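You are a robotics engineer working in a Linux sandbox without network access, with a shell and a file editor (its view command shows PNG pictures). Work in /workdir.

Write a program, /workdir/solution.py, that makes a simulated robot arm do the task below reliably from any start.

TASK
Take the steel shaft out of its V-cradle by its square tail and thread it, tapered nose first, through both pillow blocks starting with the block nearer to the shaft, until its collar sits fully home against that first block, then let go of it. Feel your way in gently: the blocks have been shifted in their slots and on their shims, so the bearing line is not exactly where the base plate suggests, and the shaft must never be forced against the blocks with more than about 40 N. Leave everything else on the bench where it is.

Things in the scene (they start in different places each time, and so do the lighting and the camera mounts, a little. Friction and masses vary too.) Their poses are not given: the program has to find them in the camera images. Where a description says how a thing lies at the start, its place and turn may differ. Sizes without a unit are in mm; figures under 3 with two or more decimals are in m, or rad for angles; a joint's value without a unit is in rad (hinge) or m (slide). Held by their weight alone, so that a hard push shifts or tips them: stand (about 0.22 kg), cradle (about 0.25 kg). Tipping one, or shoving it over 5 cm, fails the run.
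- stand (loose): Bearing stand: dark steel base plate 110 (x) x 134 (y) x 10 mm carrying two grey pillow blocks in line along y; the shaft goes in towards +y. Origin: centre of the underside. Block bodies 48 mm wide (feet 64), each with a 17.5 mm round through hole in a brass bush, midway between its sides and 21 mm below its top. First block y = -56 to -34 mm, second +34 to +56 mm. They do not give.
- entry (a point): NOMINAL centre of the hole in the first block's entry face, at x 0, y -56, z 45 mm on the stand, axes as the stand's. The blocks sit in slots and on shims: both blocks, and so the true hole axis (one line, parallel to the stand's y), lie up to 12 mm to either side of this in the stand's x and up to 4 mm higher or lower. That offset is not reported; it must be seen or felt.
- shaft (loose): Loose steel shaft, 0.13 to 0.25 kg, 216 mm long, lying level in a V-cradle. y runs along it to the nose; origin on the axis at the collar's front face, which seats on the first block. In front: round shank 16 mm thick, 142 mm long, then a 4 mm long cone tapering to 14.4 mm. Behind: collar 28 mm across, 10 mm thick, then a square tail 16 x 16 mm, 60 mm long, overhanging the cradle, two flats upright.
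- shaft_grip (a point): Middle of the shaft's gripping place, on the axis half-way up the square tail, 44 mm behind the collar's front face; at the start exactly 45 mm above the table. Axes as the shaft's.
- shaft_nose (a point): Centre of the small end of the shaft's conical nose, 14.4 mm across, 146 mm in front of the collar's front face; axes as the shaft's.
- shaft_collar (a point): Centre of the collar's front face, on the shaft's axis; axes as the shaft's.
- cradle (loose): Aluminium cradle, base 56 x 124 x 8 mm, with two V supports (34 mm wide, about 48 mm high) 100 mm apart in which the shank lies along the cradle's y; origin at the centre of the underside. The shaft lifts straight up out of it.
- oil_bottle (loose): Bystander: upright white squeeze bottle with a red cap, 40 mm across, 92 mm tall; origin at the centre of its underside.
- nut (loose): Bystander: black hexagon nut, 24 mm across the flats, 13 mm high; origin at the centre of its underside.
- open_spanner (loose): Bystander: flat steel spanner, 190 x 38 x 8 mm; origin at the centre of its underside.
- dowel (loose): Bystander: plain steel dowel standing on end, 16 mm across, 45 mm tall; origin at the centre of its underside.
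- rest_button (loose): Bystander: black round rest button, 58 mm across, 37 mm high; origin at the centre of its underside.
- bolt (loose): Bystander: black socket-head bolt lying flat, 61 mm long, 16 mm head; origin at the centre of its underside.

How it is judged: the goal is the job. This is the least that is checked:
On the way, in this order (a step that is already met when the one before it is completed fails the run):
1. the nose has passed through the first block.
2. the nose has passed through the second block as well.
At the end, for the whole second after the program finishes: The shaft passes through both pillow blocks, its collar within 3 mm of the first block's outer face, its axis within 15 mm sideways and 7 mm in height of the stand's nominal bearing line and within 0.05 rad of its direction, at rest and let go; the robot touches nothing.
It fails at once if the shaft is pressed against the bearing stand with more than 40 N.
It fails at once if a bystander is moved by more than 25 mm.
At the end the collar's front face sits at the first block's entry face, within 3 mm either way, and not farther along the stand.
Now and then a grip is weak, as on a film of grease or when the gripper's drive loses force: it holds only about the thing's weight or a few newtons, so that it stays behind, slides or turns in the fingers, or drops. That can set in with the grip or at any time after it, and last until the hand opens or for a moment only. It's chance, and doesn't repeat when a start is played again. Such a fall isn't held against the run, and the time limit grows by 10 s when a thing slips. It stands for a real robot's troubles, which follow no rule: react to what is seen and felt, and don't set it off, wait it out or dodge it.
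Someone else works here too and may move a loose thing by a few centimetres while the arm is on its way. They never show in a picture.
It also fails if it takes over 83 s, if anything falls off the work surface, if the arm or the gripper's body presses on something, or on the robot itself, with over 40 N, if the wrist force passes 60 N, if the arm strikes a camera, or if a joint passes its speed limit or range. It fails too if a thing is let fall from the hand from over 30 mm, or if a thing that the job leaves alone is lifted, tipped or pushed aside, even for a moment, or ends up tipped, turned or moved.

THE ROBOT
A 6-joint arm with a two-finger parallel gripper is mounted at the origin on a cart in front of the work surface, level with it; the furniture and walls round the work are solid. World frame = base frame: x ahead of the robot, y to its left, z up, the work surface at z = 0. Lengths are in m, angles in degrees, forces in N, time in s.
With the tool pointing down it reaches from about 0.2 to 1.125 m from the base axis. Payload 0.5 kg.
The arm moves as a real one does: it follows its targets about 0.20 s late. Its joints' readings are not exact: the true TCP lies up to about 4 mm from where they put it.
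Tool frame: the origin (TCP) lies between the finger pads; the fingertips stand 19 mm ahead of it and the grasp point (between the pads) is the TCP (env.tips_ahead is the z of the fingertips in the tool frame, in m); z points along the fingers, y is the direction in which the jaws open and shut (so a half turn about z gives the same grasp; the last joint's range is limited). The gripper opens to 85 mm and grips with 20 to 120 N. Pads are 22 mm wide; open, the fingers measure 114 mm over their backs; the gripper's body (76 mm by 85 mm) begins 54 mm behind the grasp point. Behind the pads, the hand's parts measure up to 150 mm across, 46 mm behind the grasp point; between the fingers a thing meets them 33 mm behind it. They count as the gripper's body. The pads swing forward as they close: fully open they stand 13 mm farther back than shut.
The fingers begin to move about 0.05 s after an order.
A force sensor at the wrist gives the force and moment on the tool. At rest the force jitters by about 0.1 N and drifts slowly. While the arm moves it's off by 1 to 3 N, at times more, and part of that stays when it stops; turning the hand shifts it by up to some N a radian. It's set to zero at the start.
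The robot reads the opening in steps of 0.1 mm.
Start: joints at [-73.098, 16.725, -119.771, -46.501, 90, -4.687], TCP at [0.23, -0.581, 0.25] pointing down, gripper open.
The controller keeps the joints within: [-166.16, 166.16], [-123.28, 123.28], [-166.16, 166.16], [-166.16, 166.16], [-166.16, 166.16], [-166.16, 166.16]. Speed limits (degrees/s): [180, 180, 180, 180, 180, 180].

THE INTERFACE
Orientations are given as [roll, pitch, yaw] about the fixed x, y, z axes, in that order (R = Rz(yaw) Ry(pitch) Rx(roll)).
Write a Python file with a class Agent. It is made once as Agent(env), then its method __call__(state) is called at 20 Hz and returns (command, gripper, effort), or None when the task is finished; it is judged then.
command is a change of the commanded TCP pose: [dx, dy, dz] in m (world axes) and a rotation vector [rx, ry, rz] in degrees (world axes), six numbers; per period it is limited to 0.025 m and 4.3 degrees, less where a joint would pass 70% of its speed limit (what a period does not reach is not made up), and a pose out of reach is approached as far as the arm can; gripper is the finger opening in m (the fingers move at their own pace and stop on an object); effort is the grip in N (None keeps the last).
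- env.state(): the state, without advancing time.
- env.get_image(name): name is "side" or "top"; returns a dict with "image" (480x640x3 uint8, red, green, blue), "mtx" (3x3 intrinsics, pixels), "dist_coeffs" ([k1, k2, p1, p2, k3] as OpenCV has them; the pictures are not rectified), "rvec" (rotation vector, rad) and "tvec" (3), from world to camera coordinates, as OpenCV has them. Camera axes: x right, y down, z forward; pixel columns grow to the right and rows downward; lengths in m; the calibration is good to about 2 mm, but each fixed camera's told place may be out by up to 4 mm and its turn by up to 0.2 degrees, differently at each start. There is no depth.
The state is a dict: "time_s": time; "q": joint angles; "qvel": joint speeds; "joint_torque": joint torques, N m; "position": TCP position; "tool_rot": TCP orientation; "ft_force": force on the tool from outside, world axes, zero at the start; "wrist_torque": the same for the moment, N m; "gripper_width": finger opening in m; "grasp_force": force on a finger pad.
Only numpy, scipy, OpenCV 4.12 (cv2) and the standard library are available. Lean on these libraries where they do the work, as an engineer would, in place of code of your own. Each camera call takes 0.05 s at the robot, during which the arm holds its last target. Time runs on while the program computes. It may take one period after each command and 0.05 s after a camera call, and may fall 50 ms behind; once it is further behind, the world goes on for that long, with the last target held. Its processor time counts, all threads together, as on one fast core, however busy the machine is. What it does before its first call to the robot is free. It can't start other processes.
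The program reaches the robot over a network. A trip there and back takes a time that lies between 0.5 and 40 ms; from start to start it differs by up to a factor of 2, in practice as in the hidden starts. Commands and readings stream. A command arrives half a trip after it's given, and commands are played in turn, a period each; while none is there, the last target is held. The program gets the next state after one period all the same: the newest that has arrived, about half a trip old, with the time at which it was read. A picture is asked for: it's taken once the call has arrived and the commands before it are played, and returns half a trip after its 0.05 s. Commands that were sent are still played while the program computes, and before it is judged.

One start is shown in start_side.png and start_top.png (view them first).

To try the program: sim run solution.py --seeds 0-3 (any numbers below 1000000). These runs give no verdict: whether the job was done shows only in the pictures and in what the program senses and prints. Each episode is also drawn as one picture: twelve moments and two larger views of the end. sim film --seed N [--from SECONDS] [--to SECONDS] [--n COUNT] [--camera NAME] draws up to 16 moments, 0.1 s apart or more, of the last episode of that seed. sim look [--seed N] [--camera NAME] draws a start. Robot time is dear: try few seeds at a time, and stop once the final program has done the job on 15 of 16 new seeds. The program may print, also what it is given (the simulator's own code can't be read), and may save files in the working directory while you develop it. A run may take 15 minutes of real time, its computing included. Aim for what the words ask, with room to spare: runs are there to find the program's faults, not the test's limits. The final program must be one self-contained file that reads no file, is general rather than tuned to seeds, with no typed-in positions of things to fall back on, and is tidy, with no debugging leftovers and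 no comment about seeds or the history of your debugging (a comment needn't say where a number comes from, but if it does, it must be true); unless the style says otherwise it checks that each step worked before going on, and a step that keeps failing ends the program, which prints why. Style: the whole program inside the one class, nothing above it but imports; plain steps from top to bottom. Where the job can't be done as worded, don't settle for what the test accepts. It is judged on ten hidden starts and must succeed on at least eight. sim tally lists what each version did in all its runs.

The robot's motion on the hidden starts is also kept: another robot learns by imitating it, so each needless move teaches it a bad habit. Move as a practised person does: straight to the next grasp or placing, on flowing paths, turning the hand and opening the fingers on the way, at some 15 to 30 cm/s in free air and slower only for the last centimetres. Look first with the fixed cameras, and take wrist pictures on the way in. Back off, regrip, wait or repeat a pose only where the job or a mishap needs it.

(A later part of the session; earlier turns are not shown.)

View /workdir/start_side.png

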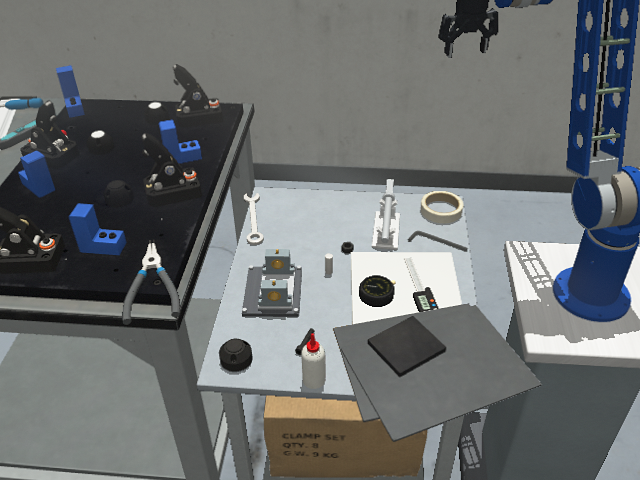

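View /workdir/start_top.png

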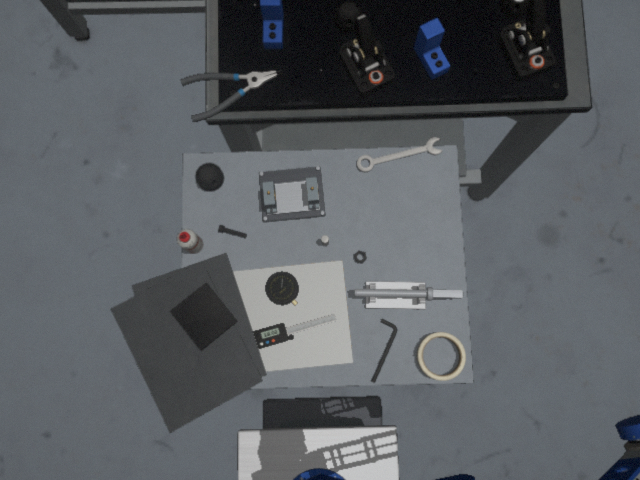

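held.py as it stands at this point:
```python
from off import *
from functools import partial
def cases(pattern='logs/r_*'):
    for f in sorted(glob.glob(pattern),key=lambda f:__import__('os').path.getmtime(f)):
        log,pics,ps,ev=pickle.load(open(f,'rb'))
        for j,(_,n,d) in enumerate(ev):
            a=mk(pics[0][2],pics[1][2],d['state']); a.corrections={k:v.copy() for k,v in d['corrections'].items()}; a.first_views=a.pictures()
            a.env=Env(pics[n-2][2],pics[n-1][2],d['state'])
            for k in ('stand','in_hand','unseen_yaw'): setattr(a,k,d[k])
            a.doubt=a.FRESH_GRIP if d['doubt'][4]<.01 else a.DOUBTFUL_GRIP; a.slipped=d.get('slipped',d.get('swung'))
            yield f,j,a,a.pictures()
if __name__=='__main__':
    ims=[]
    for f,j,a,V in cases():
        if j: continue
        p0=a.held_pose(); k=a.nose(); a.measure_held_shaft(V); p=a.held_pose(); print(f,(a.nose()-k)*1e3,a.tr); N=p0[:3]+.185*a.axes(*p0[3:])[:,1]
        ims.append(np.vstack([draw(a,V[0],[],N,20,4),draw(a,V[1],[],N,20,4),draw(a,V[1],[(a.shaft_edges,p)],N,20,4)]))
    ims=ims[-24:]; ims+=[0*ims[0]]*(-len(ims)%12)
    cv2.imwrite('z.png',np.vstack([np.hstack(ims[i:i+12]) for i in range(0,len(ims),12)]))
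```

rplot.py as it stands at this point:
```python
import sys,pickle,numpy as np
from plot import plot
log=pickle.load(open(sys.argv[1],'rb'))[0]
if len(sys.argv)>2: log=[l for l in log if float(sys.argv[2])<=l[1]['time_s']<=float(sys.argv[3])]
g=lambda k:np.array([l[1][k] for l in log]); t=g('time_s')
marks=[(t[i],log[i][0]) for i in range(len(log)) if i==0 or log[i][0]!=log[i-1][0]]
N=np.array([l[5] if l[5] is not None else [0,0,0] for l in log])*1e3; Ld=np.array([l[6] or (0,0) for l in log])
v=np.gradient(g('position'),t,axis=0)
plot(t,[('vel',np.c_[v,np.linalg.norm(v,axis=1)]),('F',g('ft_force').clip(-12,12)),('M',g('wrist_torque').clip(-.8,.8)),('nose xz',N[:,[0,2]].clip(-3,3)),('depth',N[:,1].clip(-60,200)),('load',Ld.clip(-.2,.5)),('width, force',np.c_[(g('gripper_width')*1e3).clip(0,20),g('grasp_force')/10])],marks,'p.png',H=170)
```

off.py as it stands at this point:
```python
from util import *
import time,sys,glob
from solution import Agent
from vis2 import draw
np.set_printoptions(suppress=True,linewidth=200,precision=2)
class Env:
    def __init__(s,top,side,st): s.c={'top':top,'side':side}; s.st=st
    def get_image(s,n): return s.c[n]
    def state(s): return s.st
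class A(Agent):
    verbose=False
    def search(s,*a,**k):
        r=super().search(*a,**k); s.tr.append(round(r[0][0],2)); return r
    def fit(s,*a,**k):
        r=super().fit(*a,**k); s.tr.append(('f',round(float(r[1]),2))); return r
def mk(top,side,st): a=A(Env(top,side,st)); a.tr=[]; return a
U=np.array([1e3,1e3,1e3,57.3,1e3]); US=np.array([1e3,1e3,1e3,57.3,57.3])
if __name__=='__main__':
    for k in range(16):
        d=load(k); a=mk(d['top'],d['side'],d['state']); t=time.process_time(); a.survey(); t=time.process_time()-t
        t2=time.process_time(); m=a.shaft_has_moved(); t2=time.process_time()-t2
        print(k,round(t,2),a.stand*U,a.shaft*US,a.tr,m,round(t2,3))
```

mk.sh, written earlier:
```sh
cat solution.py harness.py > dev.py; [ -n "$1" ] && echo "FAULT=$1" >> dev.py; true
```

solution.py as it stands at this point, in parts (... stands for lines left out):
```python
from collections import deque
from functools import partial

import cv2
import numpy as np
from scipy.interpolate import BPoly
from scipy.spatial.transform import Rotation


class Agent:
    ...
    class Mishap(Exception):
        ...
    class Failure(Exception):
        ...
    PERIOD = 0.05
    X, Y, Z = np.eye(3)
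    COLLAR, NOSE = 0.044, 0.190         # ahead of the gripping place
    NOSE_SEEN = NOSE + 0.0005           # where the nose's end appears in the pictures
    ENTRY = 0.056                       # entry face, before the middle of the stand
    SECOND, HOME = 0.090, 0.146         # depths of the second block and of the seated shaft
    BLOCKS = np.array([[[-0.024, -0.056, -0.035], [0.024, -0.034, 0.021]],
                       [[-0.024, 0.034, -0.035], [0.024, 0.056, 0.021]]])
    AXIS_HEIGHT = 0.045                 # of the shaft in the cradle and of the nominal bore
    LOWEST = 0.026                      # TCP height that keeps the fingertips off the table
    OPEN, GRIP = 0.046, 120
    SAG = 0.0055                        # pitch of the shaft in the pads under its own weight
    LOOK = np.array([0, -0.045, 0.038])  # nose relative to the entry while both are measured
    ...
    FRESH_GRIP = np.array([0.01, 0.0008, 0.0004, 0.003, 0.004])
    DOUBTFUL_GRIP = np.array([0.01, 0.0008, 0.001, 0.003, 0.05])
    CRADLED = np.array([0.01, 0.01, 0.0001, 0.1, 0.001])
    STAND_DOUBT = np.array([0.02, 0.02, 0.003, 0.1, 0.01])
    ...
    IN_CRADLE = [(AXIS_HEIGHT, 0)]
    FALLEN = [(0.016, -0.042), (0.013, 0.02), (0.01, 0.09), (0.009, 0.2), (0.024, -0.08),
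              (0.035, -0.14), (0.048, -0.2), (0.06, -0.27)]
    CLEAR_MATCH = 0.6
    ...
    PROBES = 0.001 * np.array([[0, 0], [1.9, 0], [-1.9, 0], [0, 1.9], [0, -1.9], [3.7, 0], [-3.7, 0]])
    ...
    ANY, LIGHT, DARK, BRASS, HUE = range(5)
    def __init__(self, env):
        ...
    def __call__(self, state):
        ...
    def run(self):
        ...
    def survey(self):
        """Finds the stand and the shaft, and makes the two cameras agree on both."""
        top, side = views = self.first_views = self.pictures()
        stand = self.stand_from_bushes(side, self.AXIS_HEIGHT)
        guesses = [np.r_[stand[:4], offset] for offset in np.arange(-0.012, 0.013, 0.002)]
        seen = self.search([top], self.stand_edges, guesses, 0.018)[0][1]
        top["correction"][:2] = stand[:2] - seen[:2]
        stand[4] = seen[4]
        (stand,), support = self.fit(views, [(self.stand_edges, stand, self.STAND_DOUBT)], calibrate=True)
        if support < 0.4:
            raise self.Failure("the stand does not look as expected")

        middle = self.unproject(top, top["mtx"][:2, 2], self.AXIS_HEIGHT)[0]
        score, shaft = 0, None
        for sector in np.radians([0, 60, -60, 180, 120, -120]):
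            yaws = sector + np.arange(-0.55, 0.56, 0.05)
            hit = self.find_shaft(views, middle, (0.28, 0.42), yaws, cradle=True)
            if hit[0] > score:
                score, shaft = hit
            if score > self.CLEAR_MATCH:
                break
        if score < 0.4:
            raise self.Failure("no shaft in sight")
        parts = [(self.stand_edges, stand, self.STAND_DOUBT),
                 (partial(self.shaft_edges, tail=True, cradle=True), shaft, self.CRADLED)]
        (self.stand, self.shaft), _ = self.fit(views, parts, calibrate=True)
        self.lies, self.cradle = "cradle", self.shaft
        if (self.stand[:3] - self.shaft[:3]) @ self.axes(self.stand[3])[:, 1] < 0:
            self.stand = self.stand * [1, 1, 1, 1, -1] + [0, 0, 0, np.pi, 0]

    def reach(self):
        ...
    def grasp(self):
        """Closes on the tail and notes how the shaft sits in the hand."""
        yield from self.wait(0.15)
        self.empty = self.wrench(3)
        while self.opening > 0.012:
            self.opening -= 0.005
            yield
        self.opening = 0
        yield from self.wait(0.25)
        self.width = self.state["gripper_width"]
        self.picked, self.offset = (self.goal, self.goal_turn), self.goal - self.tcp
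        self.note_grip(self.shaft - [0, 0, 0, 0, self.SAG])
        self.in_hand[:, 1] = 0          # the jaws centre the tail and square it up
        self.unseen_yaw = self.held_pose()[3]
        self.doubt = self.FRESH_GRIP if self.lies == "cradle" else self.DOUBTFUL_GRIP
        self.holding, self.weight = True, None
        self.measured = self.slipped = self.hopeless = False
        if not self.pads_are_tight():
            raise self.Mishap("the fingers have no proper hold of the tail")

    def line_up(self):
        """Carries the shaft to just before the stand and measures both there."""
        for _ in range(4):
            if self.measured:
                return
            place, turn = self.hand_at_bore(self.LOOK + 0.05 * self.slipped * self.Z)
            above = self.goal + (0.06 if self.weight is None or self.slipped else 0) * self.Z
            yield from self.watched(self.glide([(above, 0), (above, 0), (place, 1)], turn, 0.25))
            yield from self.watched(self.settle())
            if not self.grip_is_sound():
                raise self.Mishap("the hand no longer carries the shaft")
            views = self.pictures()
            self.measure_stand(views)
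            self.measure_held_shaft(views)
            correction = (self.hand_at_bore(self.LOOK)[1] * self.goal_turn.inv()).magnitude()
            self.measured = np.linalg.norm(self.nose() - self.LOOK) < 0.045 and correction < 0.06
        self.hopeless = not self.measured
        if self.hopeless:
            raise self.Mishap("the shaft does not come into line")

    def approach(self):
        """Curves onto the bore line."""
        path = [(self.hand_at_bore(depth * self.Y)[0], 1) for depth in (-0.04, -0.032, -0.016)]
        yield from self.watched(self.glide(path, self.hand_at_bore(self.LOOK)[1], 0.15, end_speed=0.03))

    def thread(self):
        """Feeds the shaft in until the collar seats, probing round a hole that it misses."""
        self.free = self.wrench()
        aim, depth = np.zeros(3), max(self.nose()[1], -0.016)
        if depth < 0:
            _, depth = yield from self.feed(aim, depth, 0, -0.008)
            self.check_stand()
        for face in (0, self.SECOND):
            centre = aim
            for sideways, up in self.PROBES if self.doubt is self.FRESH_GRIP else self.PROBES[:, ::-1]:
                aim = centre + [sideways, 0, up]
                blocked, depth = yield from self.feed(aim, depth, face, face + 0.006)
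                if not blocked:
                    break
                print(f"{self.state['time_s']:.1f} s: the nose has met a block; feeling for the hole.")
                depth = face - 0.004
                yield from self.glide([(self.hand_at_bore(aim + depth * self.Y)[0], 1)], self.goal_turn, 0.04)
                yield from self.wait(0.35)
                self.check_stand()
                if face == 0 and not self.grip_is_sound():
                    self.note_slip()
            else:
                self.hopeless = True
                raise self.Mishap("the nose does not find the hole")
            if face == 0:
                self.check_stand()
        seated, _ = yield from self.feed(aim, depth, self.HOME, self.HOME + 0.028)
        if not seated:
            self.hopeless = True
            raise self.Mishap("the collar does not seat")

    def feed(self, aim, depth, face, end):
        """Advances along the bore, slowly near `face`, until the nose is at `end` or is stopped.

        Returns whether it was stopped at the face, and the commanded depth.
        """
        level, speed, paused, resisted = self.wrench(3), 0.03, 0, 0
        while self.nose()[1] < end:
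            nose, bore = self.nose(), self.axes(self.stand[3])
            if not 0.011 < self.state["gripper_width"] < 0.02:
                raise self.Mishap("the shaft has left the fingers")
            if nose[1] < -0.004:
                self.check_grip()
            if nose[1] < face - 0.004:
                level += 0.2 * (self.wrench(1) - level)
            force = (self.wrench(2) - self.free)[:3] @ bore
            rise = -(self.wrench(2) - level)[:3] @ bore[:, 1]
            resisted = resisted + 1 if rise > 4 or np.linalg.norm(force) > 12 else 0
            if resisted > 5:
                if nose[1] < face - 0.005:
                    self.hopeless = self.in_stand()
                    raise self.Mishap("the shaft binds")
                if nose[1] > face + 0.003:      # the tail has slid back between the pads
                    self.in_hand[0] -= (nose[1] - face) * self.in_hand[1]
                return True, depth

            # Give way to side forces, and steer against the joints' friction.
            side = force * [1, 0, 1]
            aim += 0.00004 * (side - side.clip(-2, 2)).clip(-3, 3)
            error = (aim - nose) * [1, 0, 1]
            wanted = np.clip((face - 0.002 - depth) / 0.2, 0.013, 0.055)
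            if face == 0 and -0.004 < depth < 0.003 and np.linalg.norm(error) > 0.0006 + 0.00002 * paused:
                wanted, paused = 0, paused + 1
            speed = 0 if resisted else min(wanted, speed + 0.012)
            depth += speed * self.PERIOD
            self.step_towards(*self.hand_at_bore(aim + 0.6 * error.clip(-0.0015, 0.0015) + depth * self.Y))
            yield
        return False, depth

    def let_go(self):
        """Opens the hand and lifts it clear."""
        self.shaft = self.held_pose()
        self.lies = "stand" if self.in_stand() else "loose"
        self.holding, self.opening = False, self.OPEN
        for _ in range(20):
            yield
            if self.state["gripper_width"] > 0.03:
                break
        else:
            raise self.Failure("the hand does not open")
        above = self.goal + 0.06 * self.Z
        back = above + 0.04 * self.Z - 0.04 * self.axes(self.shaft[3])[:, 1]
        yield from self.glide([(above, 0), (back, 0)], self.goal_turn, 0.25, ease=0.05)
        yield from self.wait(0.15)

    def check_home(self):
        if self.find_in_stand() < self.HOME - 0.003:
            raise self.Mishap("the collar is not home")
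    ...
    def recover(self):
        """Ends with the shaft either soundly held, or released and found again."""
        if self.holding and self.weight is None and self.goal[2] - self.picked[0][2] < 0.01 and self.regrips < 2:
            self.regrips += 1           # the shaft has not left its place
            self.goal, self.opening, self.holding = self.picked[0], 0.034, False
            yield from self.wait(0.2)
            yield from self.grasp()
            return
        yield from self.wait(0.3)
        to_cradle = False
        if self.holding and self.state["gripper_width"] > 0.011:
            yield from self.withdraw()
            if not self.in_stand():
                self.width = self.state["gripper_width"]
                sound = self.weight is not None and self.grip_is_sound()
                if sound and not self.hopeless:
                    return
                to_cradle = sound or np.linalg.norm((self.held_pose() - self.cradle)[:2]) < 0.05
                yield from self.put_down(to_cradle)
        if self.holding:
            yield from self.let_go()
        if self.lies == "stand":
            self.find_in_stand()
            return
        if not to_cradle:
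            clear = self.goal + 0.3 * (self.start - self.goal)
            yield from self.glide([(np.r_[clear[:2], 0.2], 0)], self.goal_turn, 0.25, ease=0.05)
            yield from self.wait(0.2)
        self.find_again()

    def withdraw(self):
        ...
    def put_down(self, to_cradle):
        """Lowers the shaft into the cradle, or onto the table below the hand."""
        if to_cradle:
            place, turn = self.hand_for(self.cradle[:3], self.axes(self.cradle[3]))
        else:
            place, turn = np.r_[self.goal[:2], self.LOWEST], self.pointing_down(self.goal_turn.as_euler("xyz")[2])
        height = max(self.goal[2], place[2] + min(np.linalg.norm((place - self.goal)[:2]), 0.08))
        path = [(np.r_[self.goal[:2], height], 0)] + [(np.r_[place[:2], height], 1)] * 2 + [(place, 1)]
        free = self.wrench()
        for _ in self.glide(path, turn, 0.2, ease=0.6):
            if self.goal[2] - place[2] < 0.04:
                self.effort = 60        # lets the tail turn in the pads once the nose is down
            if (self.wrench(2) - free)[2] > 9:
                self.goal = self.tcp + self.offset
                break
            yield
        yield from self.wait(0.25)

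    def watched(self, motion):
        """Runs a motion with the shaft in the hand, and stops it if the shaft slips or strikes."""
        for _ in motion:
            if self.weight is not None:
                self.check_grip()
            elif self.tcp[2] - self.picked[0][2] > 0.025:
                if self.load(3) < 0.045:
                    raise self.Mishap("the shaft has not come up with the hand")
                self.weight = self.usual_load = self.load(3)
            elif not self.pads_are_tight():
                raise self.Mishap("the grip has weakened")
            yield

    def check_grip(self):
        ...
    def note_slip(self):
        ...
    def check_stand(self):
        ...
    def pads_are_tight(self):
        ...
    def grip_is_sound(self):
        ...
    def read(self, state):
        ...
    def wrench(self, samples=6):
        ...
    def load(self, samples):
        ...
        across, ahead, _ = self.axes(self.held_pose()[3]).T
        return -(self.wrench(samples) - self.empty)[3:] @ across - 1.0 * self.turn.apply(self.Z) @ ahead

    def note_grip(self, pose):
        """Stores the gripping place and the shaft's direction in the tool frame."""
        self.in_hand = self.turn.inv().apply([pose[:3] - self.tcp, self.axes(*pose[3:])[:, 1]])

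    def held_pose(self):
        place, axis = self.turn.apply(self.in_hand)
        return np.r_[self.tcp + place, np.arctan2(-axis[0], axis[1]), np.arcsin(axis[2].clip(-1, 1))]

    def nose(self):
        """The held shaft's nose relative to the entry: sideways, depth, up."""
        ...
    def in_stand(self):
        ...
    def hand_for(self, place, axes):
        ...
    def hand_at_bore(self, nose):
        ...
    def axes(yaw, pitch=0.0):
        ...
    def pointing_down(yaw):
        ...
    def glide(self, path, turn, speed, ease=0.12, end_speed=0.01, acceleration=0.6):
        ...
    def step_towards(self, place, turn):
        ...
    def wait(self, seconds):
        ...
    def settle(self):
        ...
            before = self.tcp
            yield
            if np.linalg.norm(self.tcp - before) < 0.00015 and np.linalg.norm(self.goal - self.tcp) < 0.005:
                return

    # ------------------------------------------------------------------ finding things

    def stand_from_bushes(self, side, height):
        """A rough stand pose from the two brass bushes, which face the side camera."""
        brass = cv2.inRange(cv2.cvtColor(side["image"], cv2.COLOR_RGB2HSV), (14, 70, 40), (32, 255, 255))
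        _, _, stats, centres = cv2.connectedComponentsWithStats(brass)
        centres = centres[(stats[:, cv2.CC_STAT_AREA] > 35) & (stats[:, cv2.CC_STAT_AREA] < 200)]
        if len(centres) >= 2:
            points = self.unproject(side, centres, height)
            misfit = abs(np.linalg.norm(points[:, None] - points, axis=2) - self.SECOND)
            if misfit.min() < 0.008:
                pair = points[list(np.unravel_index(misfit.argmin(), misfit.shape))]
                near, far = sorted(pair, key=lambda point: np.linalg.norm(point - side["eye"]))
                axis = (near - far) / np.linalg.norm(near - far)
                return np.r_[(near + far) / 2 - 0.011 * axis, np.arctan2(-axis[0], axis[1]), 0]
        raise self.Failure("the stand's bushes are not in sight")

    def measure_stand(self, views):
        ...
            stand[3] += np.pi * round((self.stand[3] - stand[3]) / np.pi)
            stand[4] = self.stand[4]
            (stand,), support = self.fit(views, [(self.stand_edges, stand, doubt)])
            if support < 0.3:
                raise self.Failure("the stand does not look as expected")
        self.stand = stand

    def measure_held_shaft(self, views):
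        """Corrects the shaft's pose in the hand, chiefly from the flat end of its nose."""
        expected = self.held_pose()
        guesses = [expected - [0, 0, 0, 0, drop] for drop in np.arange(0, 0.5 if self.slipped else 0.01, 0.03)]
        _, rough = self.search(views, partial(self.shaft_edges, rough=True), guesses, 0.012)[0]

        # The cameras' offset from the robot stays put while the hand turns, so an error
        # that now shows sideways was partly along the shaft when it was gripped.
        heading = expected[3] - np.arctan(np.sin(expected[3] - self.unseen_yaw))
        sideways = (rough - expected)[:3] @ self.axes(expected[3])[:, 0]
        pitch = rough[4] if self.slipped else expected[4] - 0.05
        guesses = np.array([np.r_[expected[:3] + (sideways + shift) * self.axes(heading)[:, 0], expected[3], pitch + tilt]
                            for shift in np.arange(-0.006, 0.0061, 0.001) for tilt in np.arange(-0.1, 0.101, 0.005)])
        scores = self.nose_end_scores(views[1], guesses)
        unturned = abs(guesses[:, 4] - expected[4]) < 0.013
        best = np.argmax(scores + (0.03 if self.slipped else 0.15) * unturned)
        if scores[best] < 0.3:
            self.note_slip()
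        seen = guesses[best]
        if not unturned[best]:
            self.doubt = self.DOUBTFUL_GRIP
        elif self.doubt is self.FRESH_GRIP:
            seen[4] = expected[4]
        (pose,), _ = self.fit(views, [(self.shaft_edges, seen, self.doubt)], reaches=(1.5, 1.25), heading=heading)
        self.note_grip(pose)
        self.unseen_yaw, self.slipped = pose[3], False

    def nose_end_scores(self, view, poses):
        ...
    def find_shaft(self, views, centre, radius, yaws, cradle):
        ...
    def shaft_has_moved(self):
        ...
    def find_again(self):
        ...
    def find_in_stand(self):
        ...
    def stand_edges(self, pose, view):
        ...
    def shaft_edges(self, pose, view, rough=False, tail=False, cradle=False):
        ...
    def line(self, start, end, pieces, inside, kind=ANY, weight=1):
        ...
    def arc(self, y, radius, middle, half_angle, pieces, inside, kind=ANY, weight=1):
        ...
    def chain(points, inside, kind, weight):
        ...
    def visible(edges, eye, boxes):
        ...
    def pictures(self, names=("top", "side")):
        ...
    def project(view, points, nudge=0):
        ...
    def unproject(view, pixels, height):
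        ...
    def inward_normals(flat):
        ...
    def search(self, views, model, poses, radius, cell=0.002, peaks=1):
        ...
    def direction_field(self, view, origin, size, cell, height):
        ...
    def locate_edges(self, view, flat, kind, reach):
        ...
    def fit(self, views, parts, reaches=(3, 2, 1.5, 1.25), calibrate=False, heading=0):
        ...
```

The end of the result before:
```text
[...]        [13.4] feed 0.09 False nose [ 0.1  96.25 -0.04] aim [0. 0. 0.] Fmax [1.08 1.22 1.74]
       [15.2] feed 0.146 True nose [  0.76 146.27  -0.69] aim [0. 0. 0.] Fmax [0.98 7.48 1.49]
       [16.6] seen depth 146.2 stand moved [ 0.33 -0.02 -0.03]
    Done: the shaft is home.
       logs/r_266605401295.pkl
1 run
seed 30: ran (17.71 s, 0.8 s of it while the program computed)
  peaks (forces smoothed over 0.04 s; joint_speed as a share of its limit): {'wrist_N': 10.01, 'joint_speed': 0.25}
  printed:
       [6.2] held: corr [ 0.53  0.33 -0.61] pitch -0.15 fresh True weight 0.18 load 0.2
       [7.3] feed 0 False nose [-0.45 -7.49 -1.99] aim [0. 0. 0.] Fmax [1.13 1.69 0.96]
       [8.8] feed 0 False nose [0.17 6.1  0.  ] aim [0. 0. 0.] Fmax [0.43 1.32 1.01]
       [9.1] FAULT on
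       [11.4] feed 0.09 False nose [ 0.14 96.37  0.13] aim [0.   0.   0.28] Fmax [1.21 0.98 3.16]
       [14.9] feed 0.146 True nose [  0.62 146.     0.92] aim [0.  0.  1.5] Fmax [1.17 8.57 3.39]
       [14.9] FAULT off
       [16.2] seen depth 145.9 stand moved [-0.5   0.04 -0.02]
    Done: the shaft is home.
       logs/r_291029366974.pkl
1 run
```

```bash
cd /workdir; cat > held4.py <<'E'
from held import *
ims=[]
for pat in sys.argv[1:]:
  for f,j,a,V in cases(pat):
    p0=a.held_pose(); k=a.nose(); sc=[]; a.nose_end_scores=lambda v,p,g=a.nose_end_scores:(lambda r:(sc.append((r.max(),(p[r.argmax()]-p0)*US)),r)[1])(g(v,p))
    a.measure_held_shaft(V); p=a.held_pose(); print(f,j,(a.nose()-k)*1e3,a.tr,sc,a.state['gripper_width'],a.in_hand[0]*1e3); N=p[:3]+.1*a.axes(*p[3:])[:,1]
    ims.append(np.vstack([draw(a,V[1],[],N,48,4),draw(a,V[1],[(a.shaft_edges,p)],N,48,4),draw(a,V[0],[(a.shaft_edges,p)],N,48,4)]))
cv2.imwrite('z.png',np.hstack(ims))
E
python3 held4.py logs/r_197570547437.pkl logs/r_205586060401.pkl; python3 rplot.py logs/r_197570547437.pkl 4 16
```

View /workdir/z.png

View /workdir/p.png

```text
logs/r_197570547437.pkl 0 [ -1.52  -5.9  -49.73] [0.85, ('f', 0.8)] [(np.float64(0.9005602470384542), array([ -1.8 ,   0.88,   0.  ,   0.  , -15.18]))] 0.012971 [-1.36  1.53  1.62]
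logs/r_197570547437.pkl 1 [-0.34  0.01  0.32] [0.78, ('f', 0.73)] [(np.float64(0.6721756250141308), array([-0.,  0.,  0.,  0.,  0.]))] 0.012971 [-1.39  1.9   1.56]
logs/r_197570547437.pkl 2 [-1.2   0.56  0.01] [0.78, ('f', 0.82)] [(np.float64(0.686698222139531), array([-1.8 ,  0.88,  0.  ,  0.  ,  0.  ]))] 0.013804 [-1.13  1.06  1.59]
logs/r_205586060401.pkl 0 [ 2.76 -0.09  0.35] [0.73, ('f', 0.3)] [(np.float64(0.3935489814456682), array([ 2.98, -0.01,  0.  ,  0.  ,  1.43]))] 0.012138000000000001 [-0.79 -2.74 14.14]
logs/r_205586060401.pkl 1 [-0.86  0.62 -0.13] [0.85, ('f', 0.71)] [(np.float64(0.5984989758835055), array([-0.96,  0.27,  0.  ,  0.  ,  0.  ]))] 0.013804 [-1.28  0.92  1.76]
```

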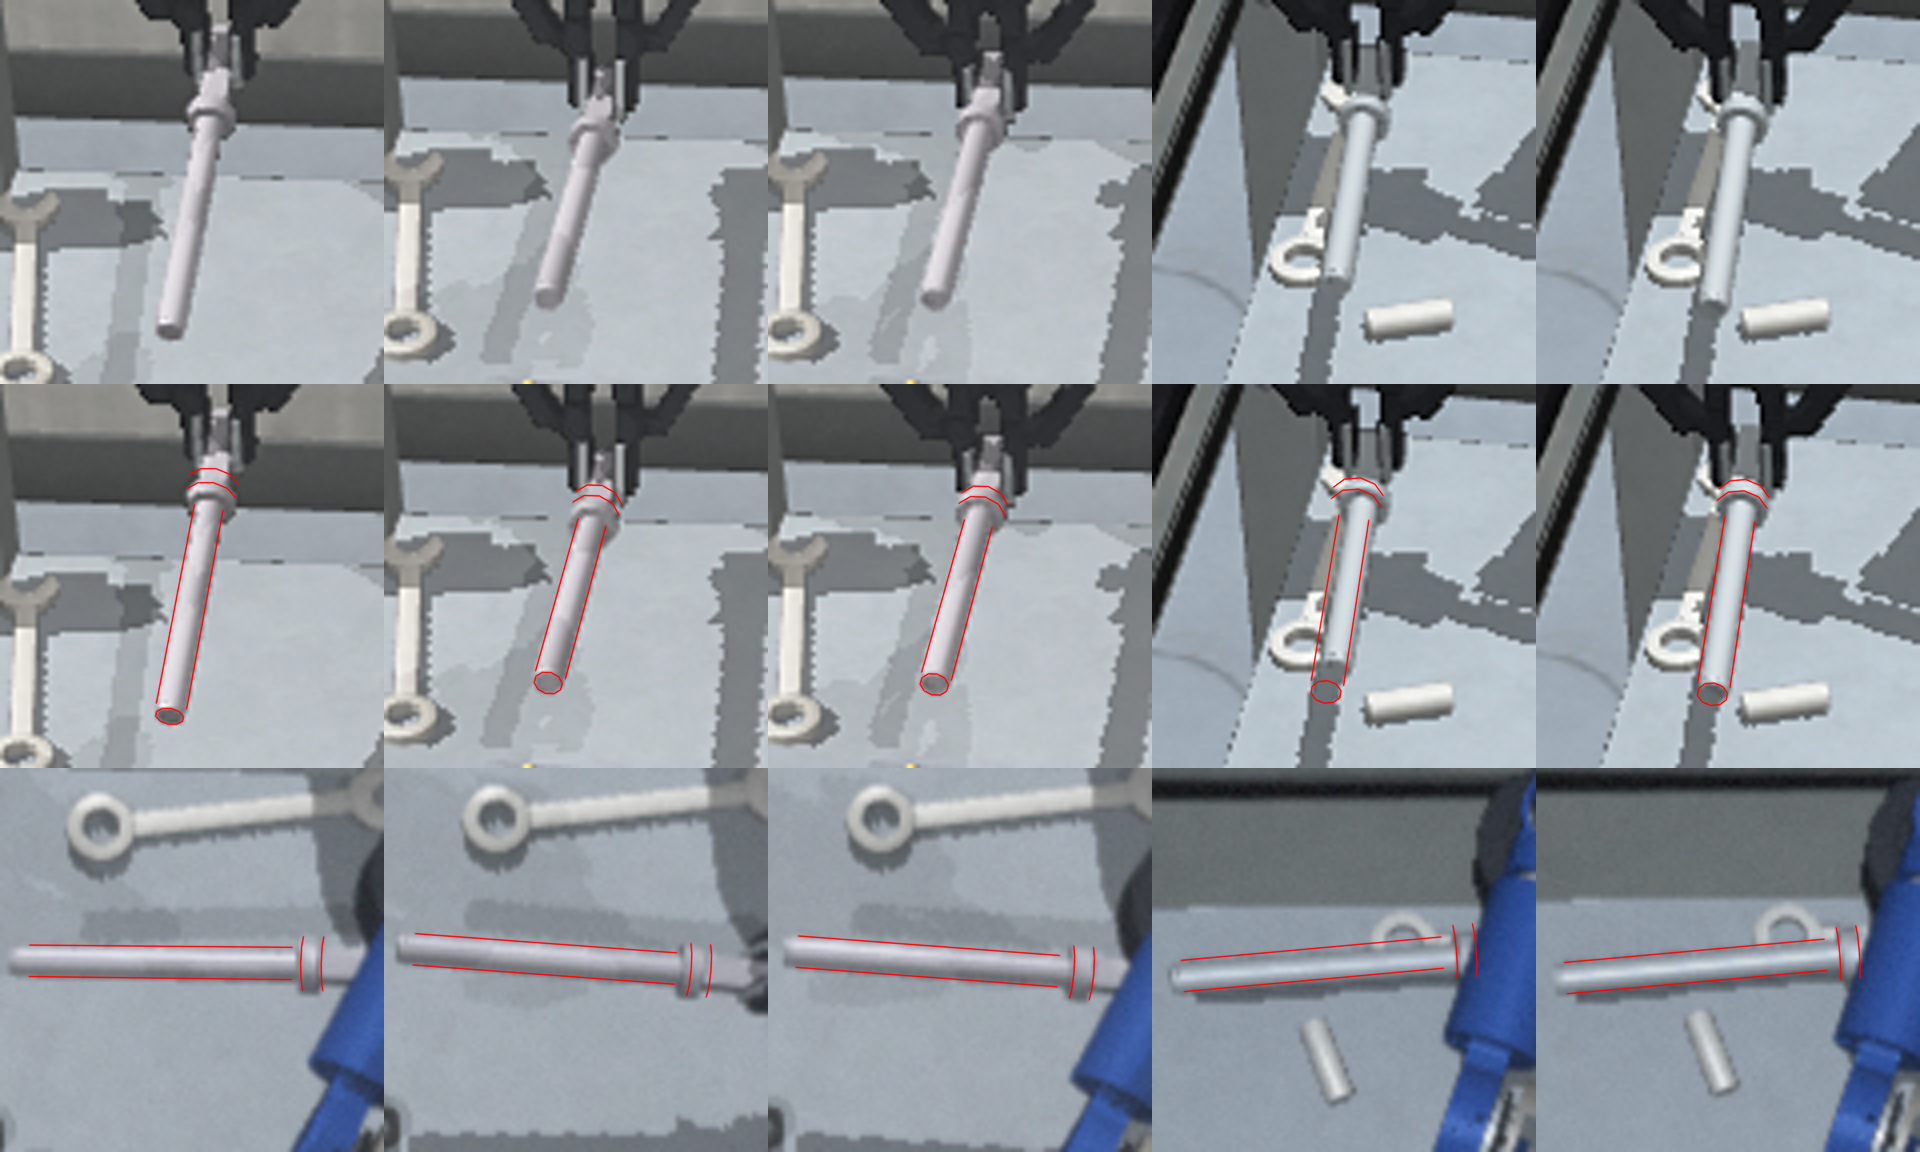

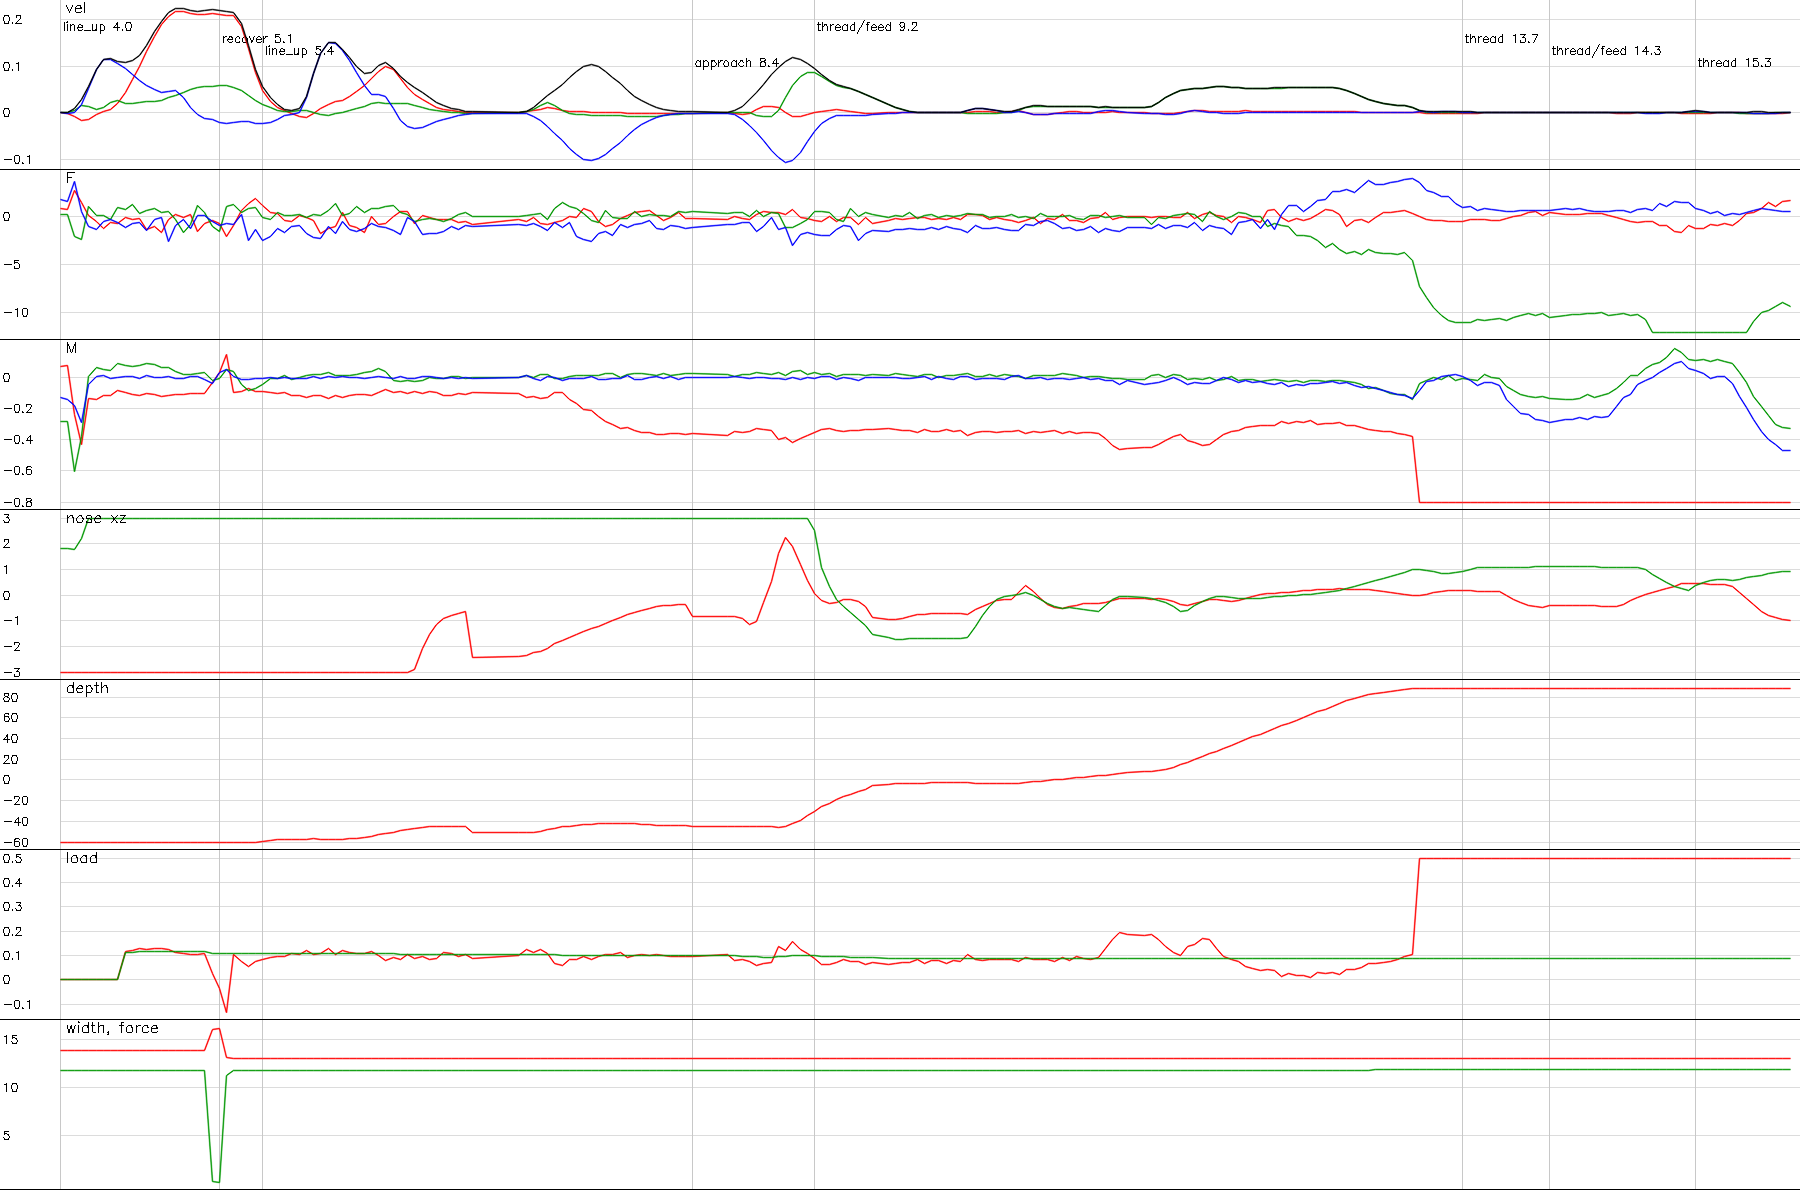

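```bash
cd /workdir; python3 - <<'E'
s=open('solution.py').read()
def cut(a,b,new):
    global s
    i=s.index(a); j=s.index(b,i); s=s[:i]+new+s[j:]
def rep(a,b):
    global s
    assert a in s,a; s=s.replace(a,b)
# carry route
rep('''            yield from self.watched(self.glide([(above, 0), (above, 0), (place, 1)], turn, 0.25))
''','''            # Across first and forward last: a nose that slips then has less to fall on.
            ahead = self.axes(self.stand[3])[:, 1]
            behind = place - max((place - self.goal) @ ahead, 0) * ahead
            yield from self.watched(self.glide([(above, 0), (above, 0), (behind, 1), (place, 1)], turn, 0.25))
''')
rep("(0.06 if self.weight is None or self.slipped else 0)","(0.055 if self.weight is None or self.slipped else 0)")
rep('''        self.doubt = self.FRESH_GRIP if self.lies == "cradle" else self.DOUBTFUL_GRIP
        self.holding, self.weight = True, None
        self.measured = self.slipped = self.hopeless = False
''','''        self.slipped = self.lies != "cradle"
        self.doubt = self.DOUBTFUL_GRIP if self.slipped else self.FRESH_GRIP
        self.holding, self.weight = True, None
        self.measured = self.hopeless = False
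''')
rep("np.arange(0, 0.5 if self.slipped else 0.01, 0.03)]","(np.arange(-0.15, 0.5, 0.03) if self.slipped else [0])]")
cut("    def thread(self):","    def let_go",'''    def thread(self):
        """Feeds the shaft in until the collar seats, probing round a hole that it misses."""
        aim, depth = np.zeros(3), max(self.nose()[1], -0.016)
        self.free = self.wrench()
        if depth < 0:
            _, depth = yield from self.feed(aim, depth, 0, -0.008)
            self.check_stand()
        probes = self.PROBES if self.doubt is self.FRESH_GRIP else self.PROBES[:, ::-1]
        for face, tries in ((0, 7), (self.SECOND, 5)):
            centre = aim
            for sideways, up in probes[:tries]:
                aim = centre + [sideways, 0, up]
                blocked, depth = yield from self.feed(aim, depth, face, face + 0.006)
                if not blocked:
                    break
                print(f"{self.state['time_s']:.1f} s: the nose has met a block; feeling for the hole.")
                depth = face - (0.008 if face else 0.004)
                yield from self.glide([(self.hand_at_bore(aim + depth * self.Y)[0], 1)], self.goal_turn, 0.04)
                yield from self.wait(0.35)
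                self.check_stand()
                if face == 0 and not self.grip_is_sound():
                    self.note_slip()
            else:
                self.hopeless = True
                raise self.Mishap("the nose does not find the hole")
            if face == 0:
                self.check_stand()
        seated, _ = yield from self.feed(aim, depth, self.HOME, self.HOME + 0.028)
        if not seated:
            self.hopeless = True
            raise self.Mishap("the collar does not seat")

    def feed(self, aim, depth, face, end):
        """Advances along the bore, slowly near `face`, until the nose is at `end` or is stopped.

        Returns whether it was stopped at the face, and the commanded depth.
        """
        level, speed, paused, resisted, tilted = self.wrench(3), 0.03, 0, 0, 0
        while self.nose()[1] < end:
            nose, bore = self.nose(), self.axes(self.stand[3])
            if not 0.011 < self.state["gripper_width"] < 0.02:
                raise self.Mishap("the shaft has left the fingers")
            if nose[1] < -0.004:
                self.check_grip()
            if nose[1] < face - 0.003:
                level += 0.2 * (self.wrench(1) - level)
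                if face == 0:
                    self.free = level.copy()

            force = (self.wrench(2) - self.free)[:3] @ bore
            rise = (level - self.wrench(2))[:3] @ bore[:, 1]
            resisted = resisted + 1 if rise > 4 or np.linalg.norm(force) > 12 else 0
            if resisted > 5:
                if nose[1] < face - 0.006:
                    self.hopeless, self.measured = self.in_stand(), False
                    raise self.Mishap("the shaft binds")
                if nose[1] > face + 0.003:      # the tail has slid back between the pads
                    self.in_hand[0] -= (nose[1] - face) * self.in_hand[1]
                return True, depth

            # Give way to side forces. With a doubtful grip, a force up or down in the first
            # block means that the tail is not where it was thought to be; the nose is.
            wanted = np.clip((face - 0.002 - depth) / 0.2, 0.013, 0.055)
            strain = (force - force.clip(-2, 2)).clip(-3, 3) * [1, 0, 1]
            if self.doubt is self.DOUBTFUL_GRIP and 0.025 < nose[1] < self.SECOND and abs(tilted) < 0.09:
                strain[2], lift = 0, np.clip(force[2] - np.clip(force[2], -0.8, 0.8), -3, 3)
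                self.tilt_about_nose(0.001 * lift)
                tilted += 0.001 * lift
                wanted *= np.clip(1 - abs(lift) / np.clip(40 * (face - depth), 0.4, 2), 0.05, 1)
            aim += 0.00004 * strain

            # The joints stick for a moment when they reverse: steer against it, and
            # do not enter until the nose really is on the line.
            error = (aim - nose) * [1, 0, 1]
            if face == 0 and -0.004 < depth < 0.003 and np.linalg.norm(error) > 0.0006 + 0.00002 * paused:
                wanted, paused = 0, paused + 1
            speed = 0 if resisted else min(wanted, speed + 0.012)
            depth += speed * self.PERIOD
            self.step_towards(*self.hand_at_bore(aim + 0.6 * error.clip(-0.0015, 0.0015) + depth * self.Y))
            yield
        return False, depth

''')
rep('''    def held_pose(self):''','''    def tilt_about_nose(self, angle):
        pose = self.held_pose()
        shift = self.axes(*pose[3:])[:, 1] - self.axes(pose[3], pose[4] + angle)[:, 1]
        self.note_grip(pose + np.r_[self.NOSE * shift, 0, angle])

    def held_pose(self):''')
cut("        if self.holding and self.weight is None and self.goal[2]","            self.regrips += 1",'''        between_pads = self.holding and self.state["gripper_width"] > 0.011
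        if between_pads and self.weight is None and self.regrips < 2 and np.linalg.norm(self.goal - self.picked) < 0.01:
''')
rep('''        if self.holding and self.state["gripper_width"] > 0.011:
            yield from self.withdraw()''','''        if self.holding and self.state["gripper_width"] > 0.011:
            yield from self.withdraw()''')
rep("self.picked, self.offset = (self.goal, self.goal_turn), self.goal - self.tcp","self.picked, self.offset = self.goal, self.goal - self.tcp")
rep("self.picked[0], 0.034","self.picked, 0.034"); rep("self.picked[0][2]","self.picked[2]")
rep("yield from self.glide([(np.r_[clear[:2], 0.2], 0)], self.goal_turn","yield from self.glide([(np.r_[self.goal[:2], 0.16], 0), (np.r_[clear[:2], 0.2], 0)], self.goal_turn")
rep('''            place, turn = np.r_[self.goal[:2], self.LOWEST], self.pointing_down(self.goal_turn.as_euler("xyz")[2])
        height = max(self.goal[2], place[2] + min(np.linalg.norm((place - self.goal)[:2]), 0.08))
        path = [(np.r_[self.goal[:2], height], 0)] + [(np.r_[place[:2], height], 1)] * 2 + [(place, 1)]
''','''            # The nose is on the table already: the hand moves back so as not to push it along.
            back = self.NOSE - np.sqrt(self.NOSE ** 2 - min(self.goal[2], 0.15) ** 2)
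            place = np.r_[self.goal[:2] - back * self.axes(self.held_pose()[3])[:2, 1], self.LOWEST]
            turn = self.pointing_down(self.goal_turn.as_euler("xyz")[2])
            path = [(np.r_[place[:2], (self.goal[2] + place[2]) / 2], 1), (place, 1)]
''')
rep('''self.axes(self.cradle[3]))
        else:''','''self.axes(self.cradle[3]))
            height = max(self.goal[2], place[2] + min(np.linalg.norm((place - self.goal)[:2]), 0.08))
            path = [(np.r_[self.goal[:2], height], 0)] + [(np.r_[place[:2], height], 1)] * 2 + [(place, 1)]
        else:''')
# stand finding
cut("        stand = self.stand_from_bushes(side, self.AXIS_HEIGHT)","        top[\"correction\"][:2]",'''        hits = []
        for stand in self.stands_from_bushes(side):
            guesses = [np.r_[stand[:4], offset] for offset in np.arange(-0.012, 0.013, 0.002)]
            hits.append((*self.search([top], self.stand_edges, guesses, 0.018)[0], stand))
        if not hits:
            raise self.Failure("the stand's bushes are not in sight")
        _, seen, stand = max(hits, key=lambda hit: hit[0])
''')
cut("    def stand_from_bushes","    def measure_held_shaft",'''    def stands_from_bushes(self, side):
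        """Rough stand poses from pairs of brass patches as far apart as the bushes."""
        brass = cv2.inRange(cv2.cvtColor(side["image"], cv2.COLOR_RGB2HSV), (13, 65, 35), (33, 255, 255))
        _, _, stats, centres = cv2.connectedComponentsWithStats(brass)
        points = [self.unproject(side, centre, self.AXIS_HEIGHT)[0]
                  for centre, area in zip(centres, stats[:, cv2.CC_STAT_AREA]) if 30 < area < 200]
        points.sort(key=lambda point: np.linalg.norm(point - side["eye"]))
        for near, far in combinations(points, 2):
            if abs(np.linalg.norm(near - far) - self.SECOND) < 0.008:
                axis = (near - far) / np.linalg.norm(near - far)    # the camera sees each bush's nearer end
                yield np.r_[(near + far) / 2 - 0.011 * axis, np.arctan2(-axis[0], axis[1]), 0]

    def measure_stand(self, views):
        """Updates the stand's place and turn; the blocks' offset on the plate is known by now."""
        doubt = self.STAND_DOUBT * [1, 1, 0.01, 1, 0.01]
        (stand,), support = self.fit(views, [(self.stand_edges, self.stand, doubt)], reaches=(2, 1.25))
        if support < 0.55 or np.linalg.norm((stand - self.stand)[:2]) > 0.002:
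            guesses = [self.stand + [0, 0, 0, twist, 0] for twist in np.arange(-0.32, 0.33, 0.04)]
            _, stand = self.search(views, self.stand_edges, guesses, 0.07)[0]
            (stand,), support = self.fit(views, [(self.stand_edges, stand, doubt)], reaches=(2, 1.5, 1.25))
            if support < 0.35:
                raise self.Failure("the stand is not to be found")
        self.stand = stand

''')
rep("from functools import partial\n","from functools import partial\nfrom itertools import combinations\n")
open('solution.py','w').write(s)
E
cat > off6.py <<'E'
from off import *
rng=np.random.default_rng(0)
for k in range(16):
    d=load(k); a=mk(d['top'],d['side'],d['state']); a.survey(); p=a.stand.copy(); V=a.pictures(); o=[]; tr=[]
    for i in range(6):
        an=rng.uniform(0,6.3); r=rng.choice([.004,.008,.02,.04]); a.stand=p+[r*np.cos(an),r*np.sin(an),0,rng.uniform(-.15,.15)*(i%2),0]; a.tr=[]; t=time.process_time(); a.measure_stand(V[1:] if i<4 else V); t=time.process_time()-t
        o.append(np.abs((a.stand-p)*U)[[0,1,3]]); tr.append(a.tr[0][1])
    print(k,p*U,np.max(o,0),tr,a.tr,round(t,2))
E
OMP_NUM_THREADS=1 python3 off6.py
bash mk.sh "dict(when=lambda s,st:st['time_s']-s.tg>1.0,width=.0161,**{'for':.09})"; sim run dev.py --seeds 25-26 | grep -v drawn
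```

```text
0 [656.73  97.33  47.94 -11.06  -7.56] [0.01 0.05 0.05] [0.14, 0.45, 0.09, 0.12, 0.09, 0.83] [('f', 0.83), 0.69, ('f', 0.83)] 0.15
1 [648.21  94.47  43.68  10.21   4.06] [0.02 0.05 0.05] [0.89, 0.1, 0.89, 0.89, 0.11, 0.09] [('f', 0.09), 0.74, ('f', 0.88)] 0.15
2 [633.17  87.21  44.1    1.88   9.43] [0.03 0.03 0.01] [0.13, 0.6, 0.29, 0.29, 0.27, 0.4] [('f', 0.4), 0.72, ('f', 0.91)] 0.15
3 [662.89  40.22  46.56  -9.38  -2.43] [0.01 0.05 0.07] [0.43, 0.78, 0.27, 0.78, 0.11, 0.17] [('f', 0.17), 0.71, ('f', 0.9)] 0.15
4 [613.86   2.14  44.11  -4.95  10.43] [0.02 0.06 0.12] [0.18, 0.88, 0.12, 0.66, 0.09, 0.08] [('f', 0.08), 0.73, ('f', 0.92)] 0.15
5 [648.05  15.44  43.71  -9.71  -3.09] [0.02 0.04 0.09] [0.08, 0.26, 0.62, 0.65, 0.32, 0.1] [('f', 0.1), 0.71, ('f', 0.89)] 0.16
6 [652.06   9.59  46.14  -2.85 -11.83] [0.07 0.08 0.01] [0.16, 0.1, 0.36, 0.89, 0.37, 0.91] [('f', 0.91), 0.72, ('f', 0.92)] 0.15
7 [604.    63.07  47.97  -6.27   4.7 ] [0.01 0.04 0.07] [0.17, 0.37, 0.17, 0.63, 0.16, 0.07] [('f', 0.07), 0.64, ('f', 0.88)] 0.16
8 [661.63  65.85  44.15   6.51  -8.95] [0.04 0.06 0.09] [0.9, 0.49, 0.9, 0.17, 0.09, 0.15] [('f', 0.15), 0.78, ('f', 0.92)] 0.15
9 [635.64  44.8   47.88   6.44  -5.2 ] [0.04 0.05 0.06] [0.3, 0.07, 0.82, 0.13, 0.09, 0.79] [('f', 0.79), 0.75, ('f', 0.87)] 0.16
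10 [618.32  70.91  41.73  -8.08  -0.9 ] [0.01 0.02 0.04] [0.85, 0.23, 0.28, 0.09, 0.24, 0.48] [('f', 0.48), 0.7, ('f', 0.87)] 0.16
11 [644.56  83.96  48.63 -10.88   8.45] [0.04 0.05 0.04] [0.16, 0.32, 0.21, 0.15, 0.22, 0.17] [('f', 0.17), 0.7, ('f', 0.84)] 0.15
12 [601.29 104.59  42.7   -7.35   3.23] [0.03 0.06 0.07] [0.09, 0.87, 0.17, 0.31, 0.08, 0.13] [('f', 0.13), 0.73, ('f', 0.91)] 0.15
13 [635.82 115.51  48.51  -5.58  10.05] [0.   0.04 0.  ] [0.27, 0.86, 0.13, 0.87, 0.13, 0.12] [('f', 0.12), 0.7, ('f', 0.87)] 0.15
14 [618.98  -6.29  45.13   8.41  -3.39] [0.01 0.08 0.03] [0.16, 0.25, 0.08, 0.1, 0.24, 0.92] [('f', 0.92), 0.78, ('f', 0.92)] 0.15
15 [600.83  51.22  41.48 -10.45  -2.4 ] [0.01 0.05 0.05] [0.16, 0.33, 0.91, 0.21, 0.1, 0.33] [('f', 0.33), 0.74, ('f', 0.91)] 0.14
seed 25: ran (28.33 s, 1.83 s of it while the program computed)
  peaks (forces smoothed over 0.04 s; joint_speed as a share of its limit): {'wrist_N': 8.83, 'joint_speed': 0.31}
  printed:
    3.9 s: the fingers have no proper hold of the tail.
       [5.8] FAULT on
       [5.9] FAULT off
    5.9 s: the shaft has slipped.
       [10.6] found loose [ 566.46 -307.41   16.18   -6.92   -2.39]
       [16.7] held: corr [-0.97  0.25  0.67] pitch 0.17 fresh False weight 0.122 load 0.089
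       [18.0] held: corr [-0.45  0.13 -0.2 ] pitch -0.03 fresh False weight 0.122 load 0.099
       [19.1] feed 0 False nose [-0.25 -7.93 -1.34] aim [0. 0. 0.] Fmax [0.9  0.95 1.1 ]
       [20.8] feed 0 False nose [0.24 6.59 0.21] aim [0. 0. 0.] Fmax [0.53 0.89 0.92]
       [23.7] feed 0.09 False nose [ 0.15 96.18 -0.04] aim [0. 0. 0.] Fmax [1.35 1.88 1.3 ]
       [25.6] feed 0.146 True nose [  0.67 147.59  -0.61] aim [0. 0. 0.] Fmax [0.86 8.57 1.54]
       [26.9] seen depth 146.5 stand moved [ 1.47 -0.05  0.04]
    Done: the shaft is home.
       logs/r_531107351041.pkl
seed 26: ran (53.33 s, 3.67 s of it while the program computed)
  peaks (forces smoothed over 0.04 s; joint_speed as a share of its limit): {'wrist_N': 9.46, 'joint_speed': 0.27}
  printed:
       [5.2] FAULT on
       [5.3] FAULT off
    5.3 s: the shaft has slipped.
       [10.1] found loose [ 653.8  -240.71   12.97    0.92    1.38]
    14.9 s: the grip has weakened.
       [19.4] found loose [ 653.65 -251.04   12.83    0.68    1.35]
       [25.6] held: corr [-0.84 -0.02 -1.86] pitch -0.57 fresh False weight 0.199 load 0.165
       [26.9] held: corr [-0.14 -0.08 -0.04] pitch -0.05 fresh False weight 0.199 load 0.169
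    28.0 s: the shaft has slipped.
       [30.4] held: corr [-0.23  0.3   0.3 ] pitch 0.13 fresh False weight 0.199 load 0.175
       [31.7] held: corr [0.25 0.09 0.15] pitch 0.04 fresh False weight 0.199 load 0.17
    32.8 s: the shaft has slipped.
       [35.2] held: corr [-0.02  0.13  0.1 ] pitch 0.05 fresh False weight 0.199 load 0.177
       [36.5] held: corr [0.15 0.14 0.17] pitch 0.12 fresh False weight 0.199 load 0.171
    37.6 s: the shaft has slipped.
       [40.0] held: corr [ 0.14  0.01 -0.17] pitch 0.02 fresh False weight 0.199 load 0.173
       [41.3] held: corr [ 0.02 -0.07 -0.28] pitch -0.09 fresh False weight 0.199 load 0.17
    42.4 s: the shaft has slipped.
       [44.8] held: corr [-0.2   0.06  0.1 ] pitch 0.12 fresh False weight 0.199 load 0.167
       [46.1] held: corr [ 0.12 -0.03 -0.08] pitch -0.04 fresh False weight 0.199 load 0.166
    47.2 s: the shaft has slipped.
       [49.6] held: corr [-0.38 -0.05  0.03] pitch 0.08 fresh False weight 0.199 load 0.181
       [50.9] held: corr [ 0.42 -0.11 -0.33] pitch -0.11 fresh False weight 0.199 load 0.168
    52.0 s: the shaft has slipped.
    Stopped: too many mishaps.
       logs/r_553700500641.pkl
2 run
```

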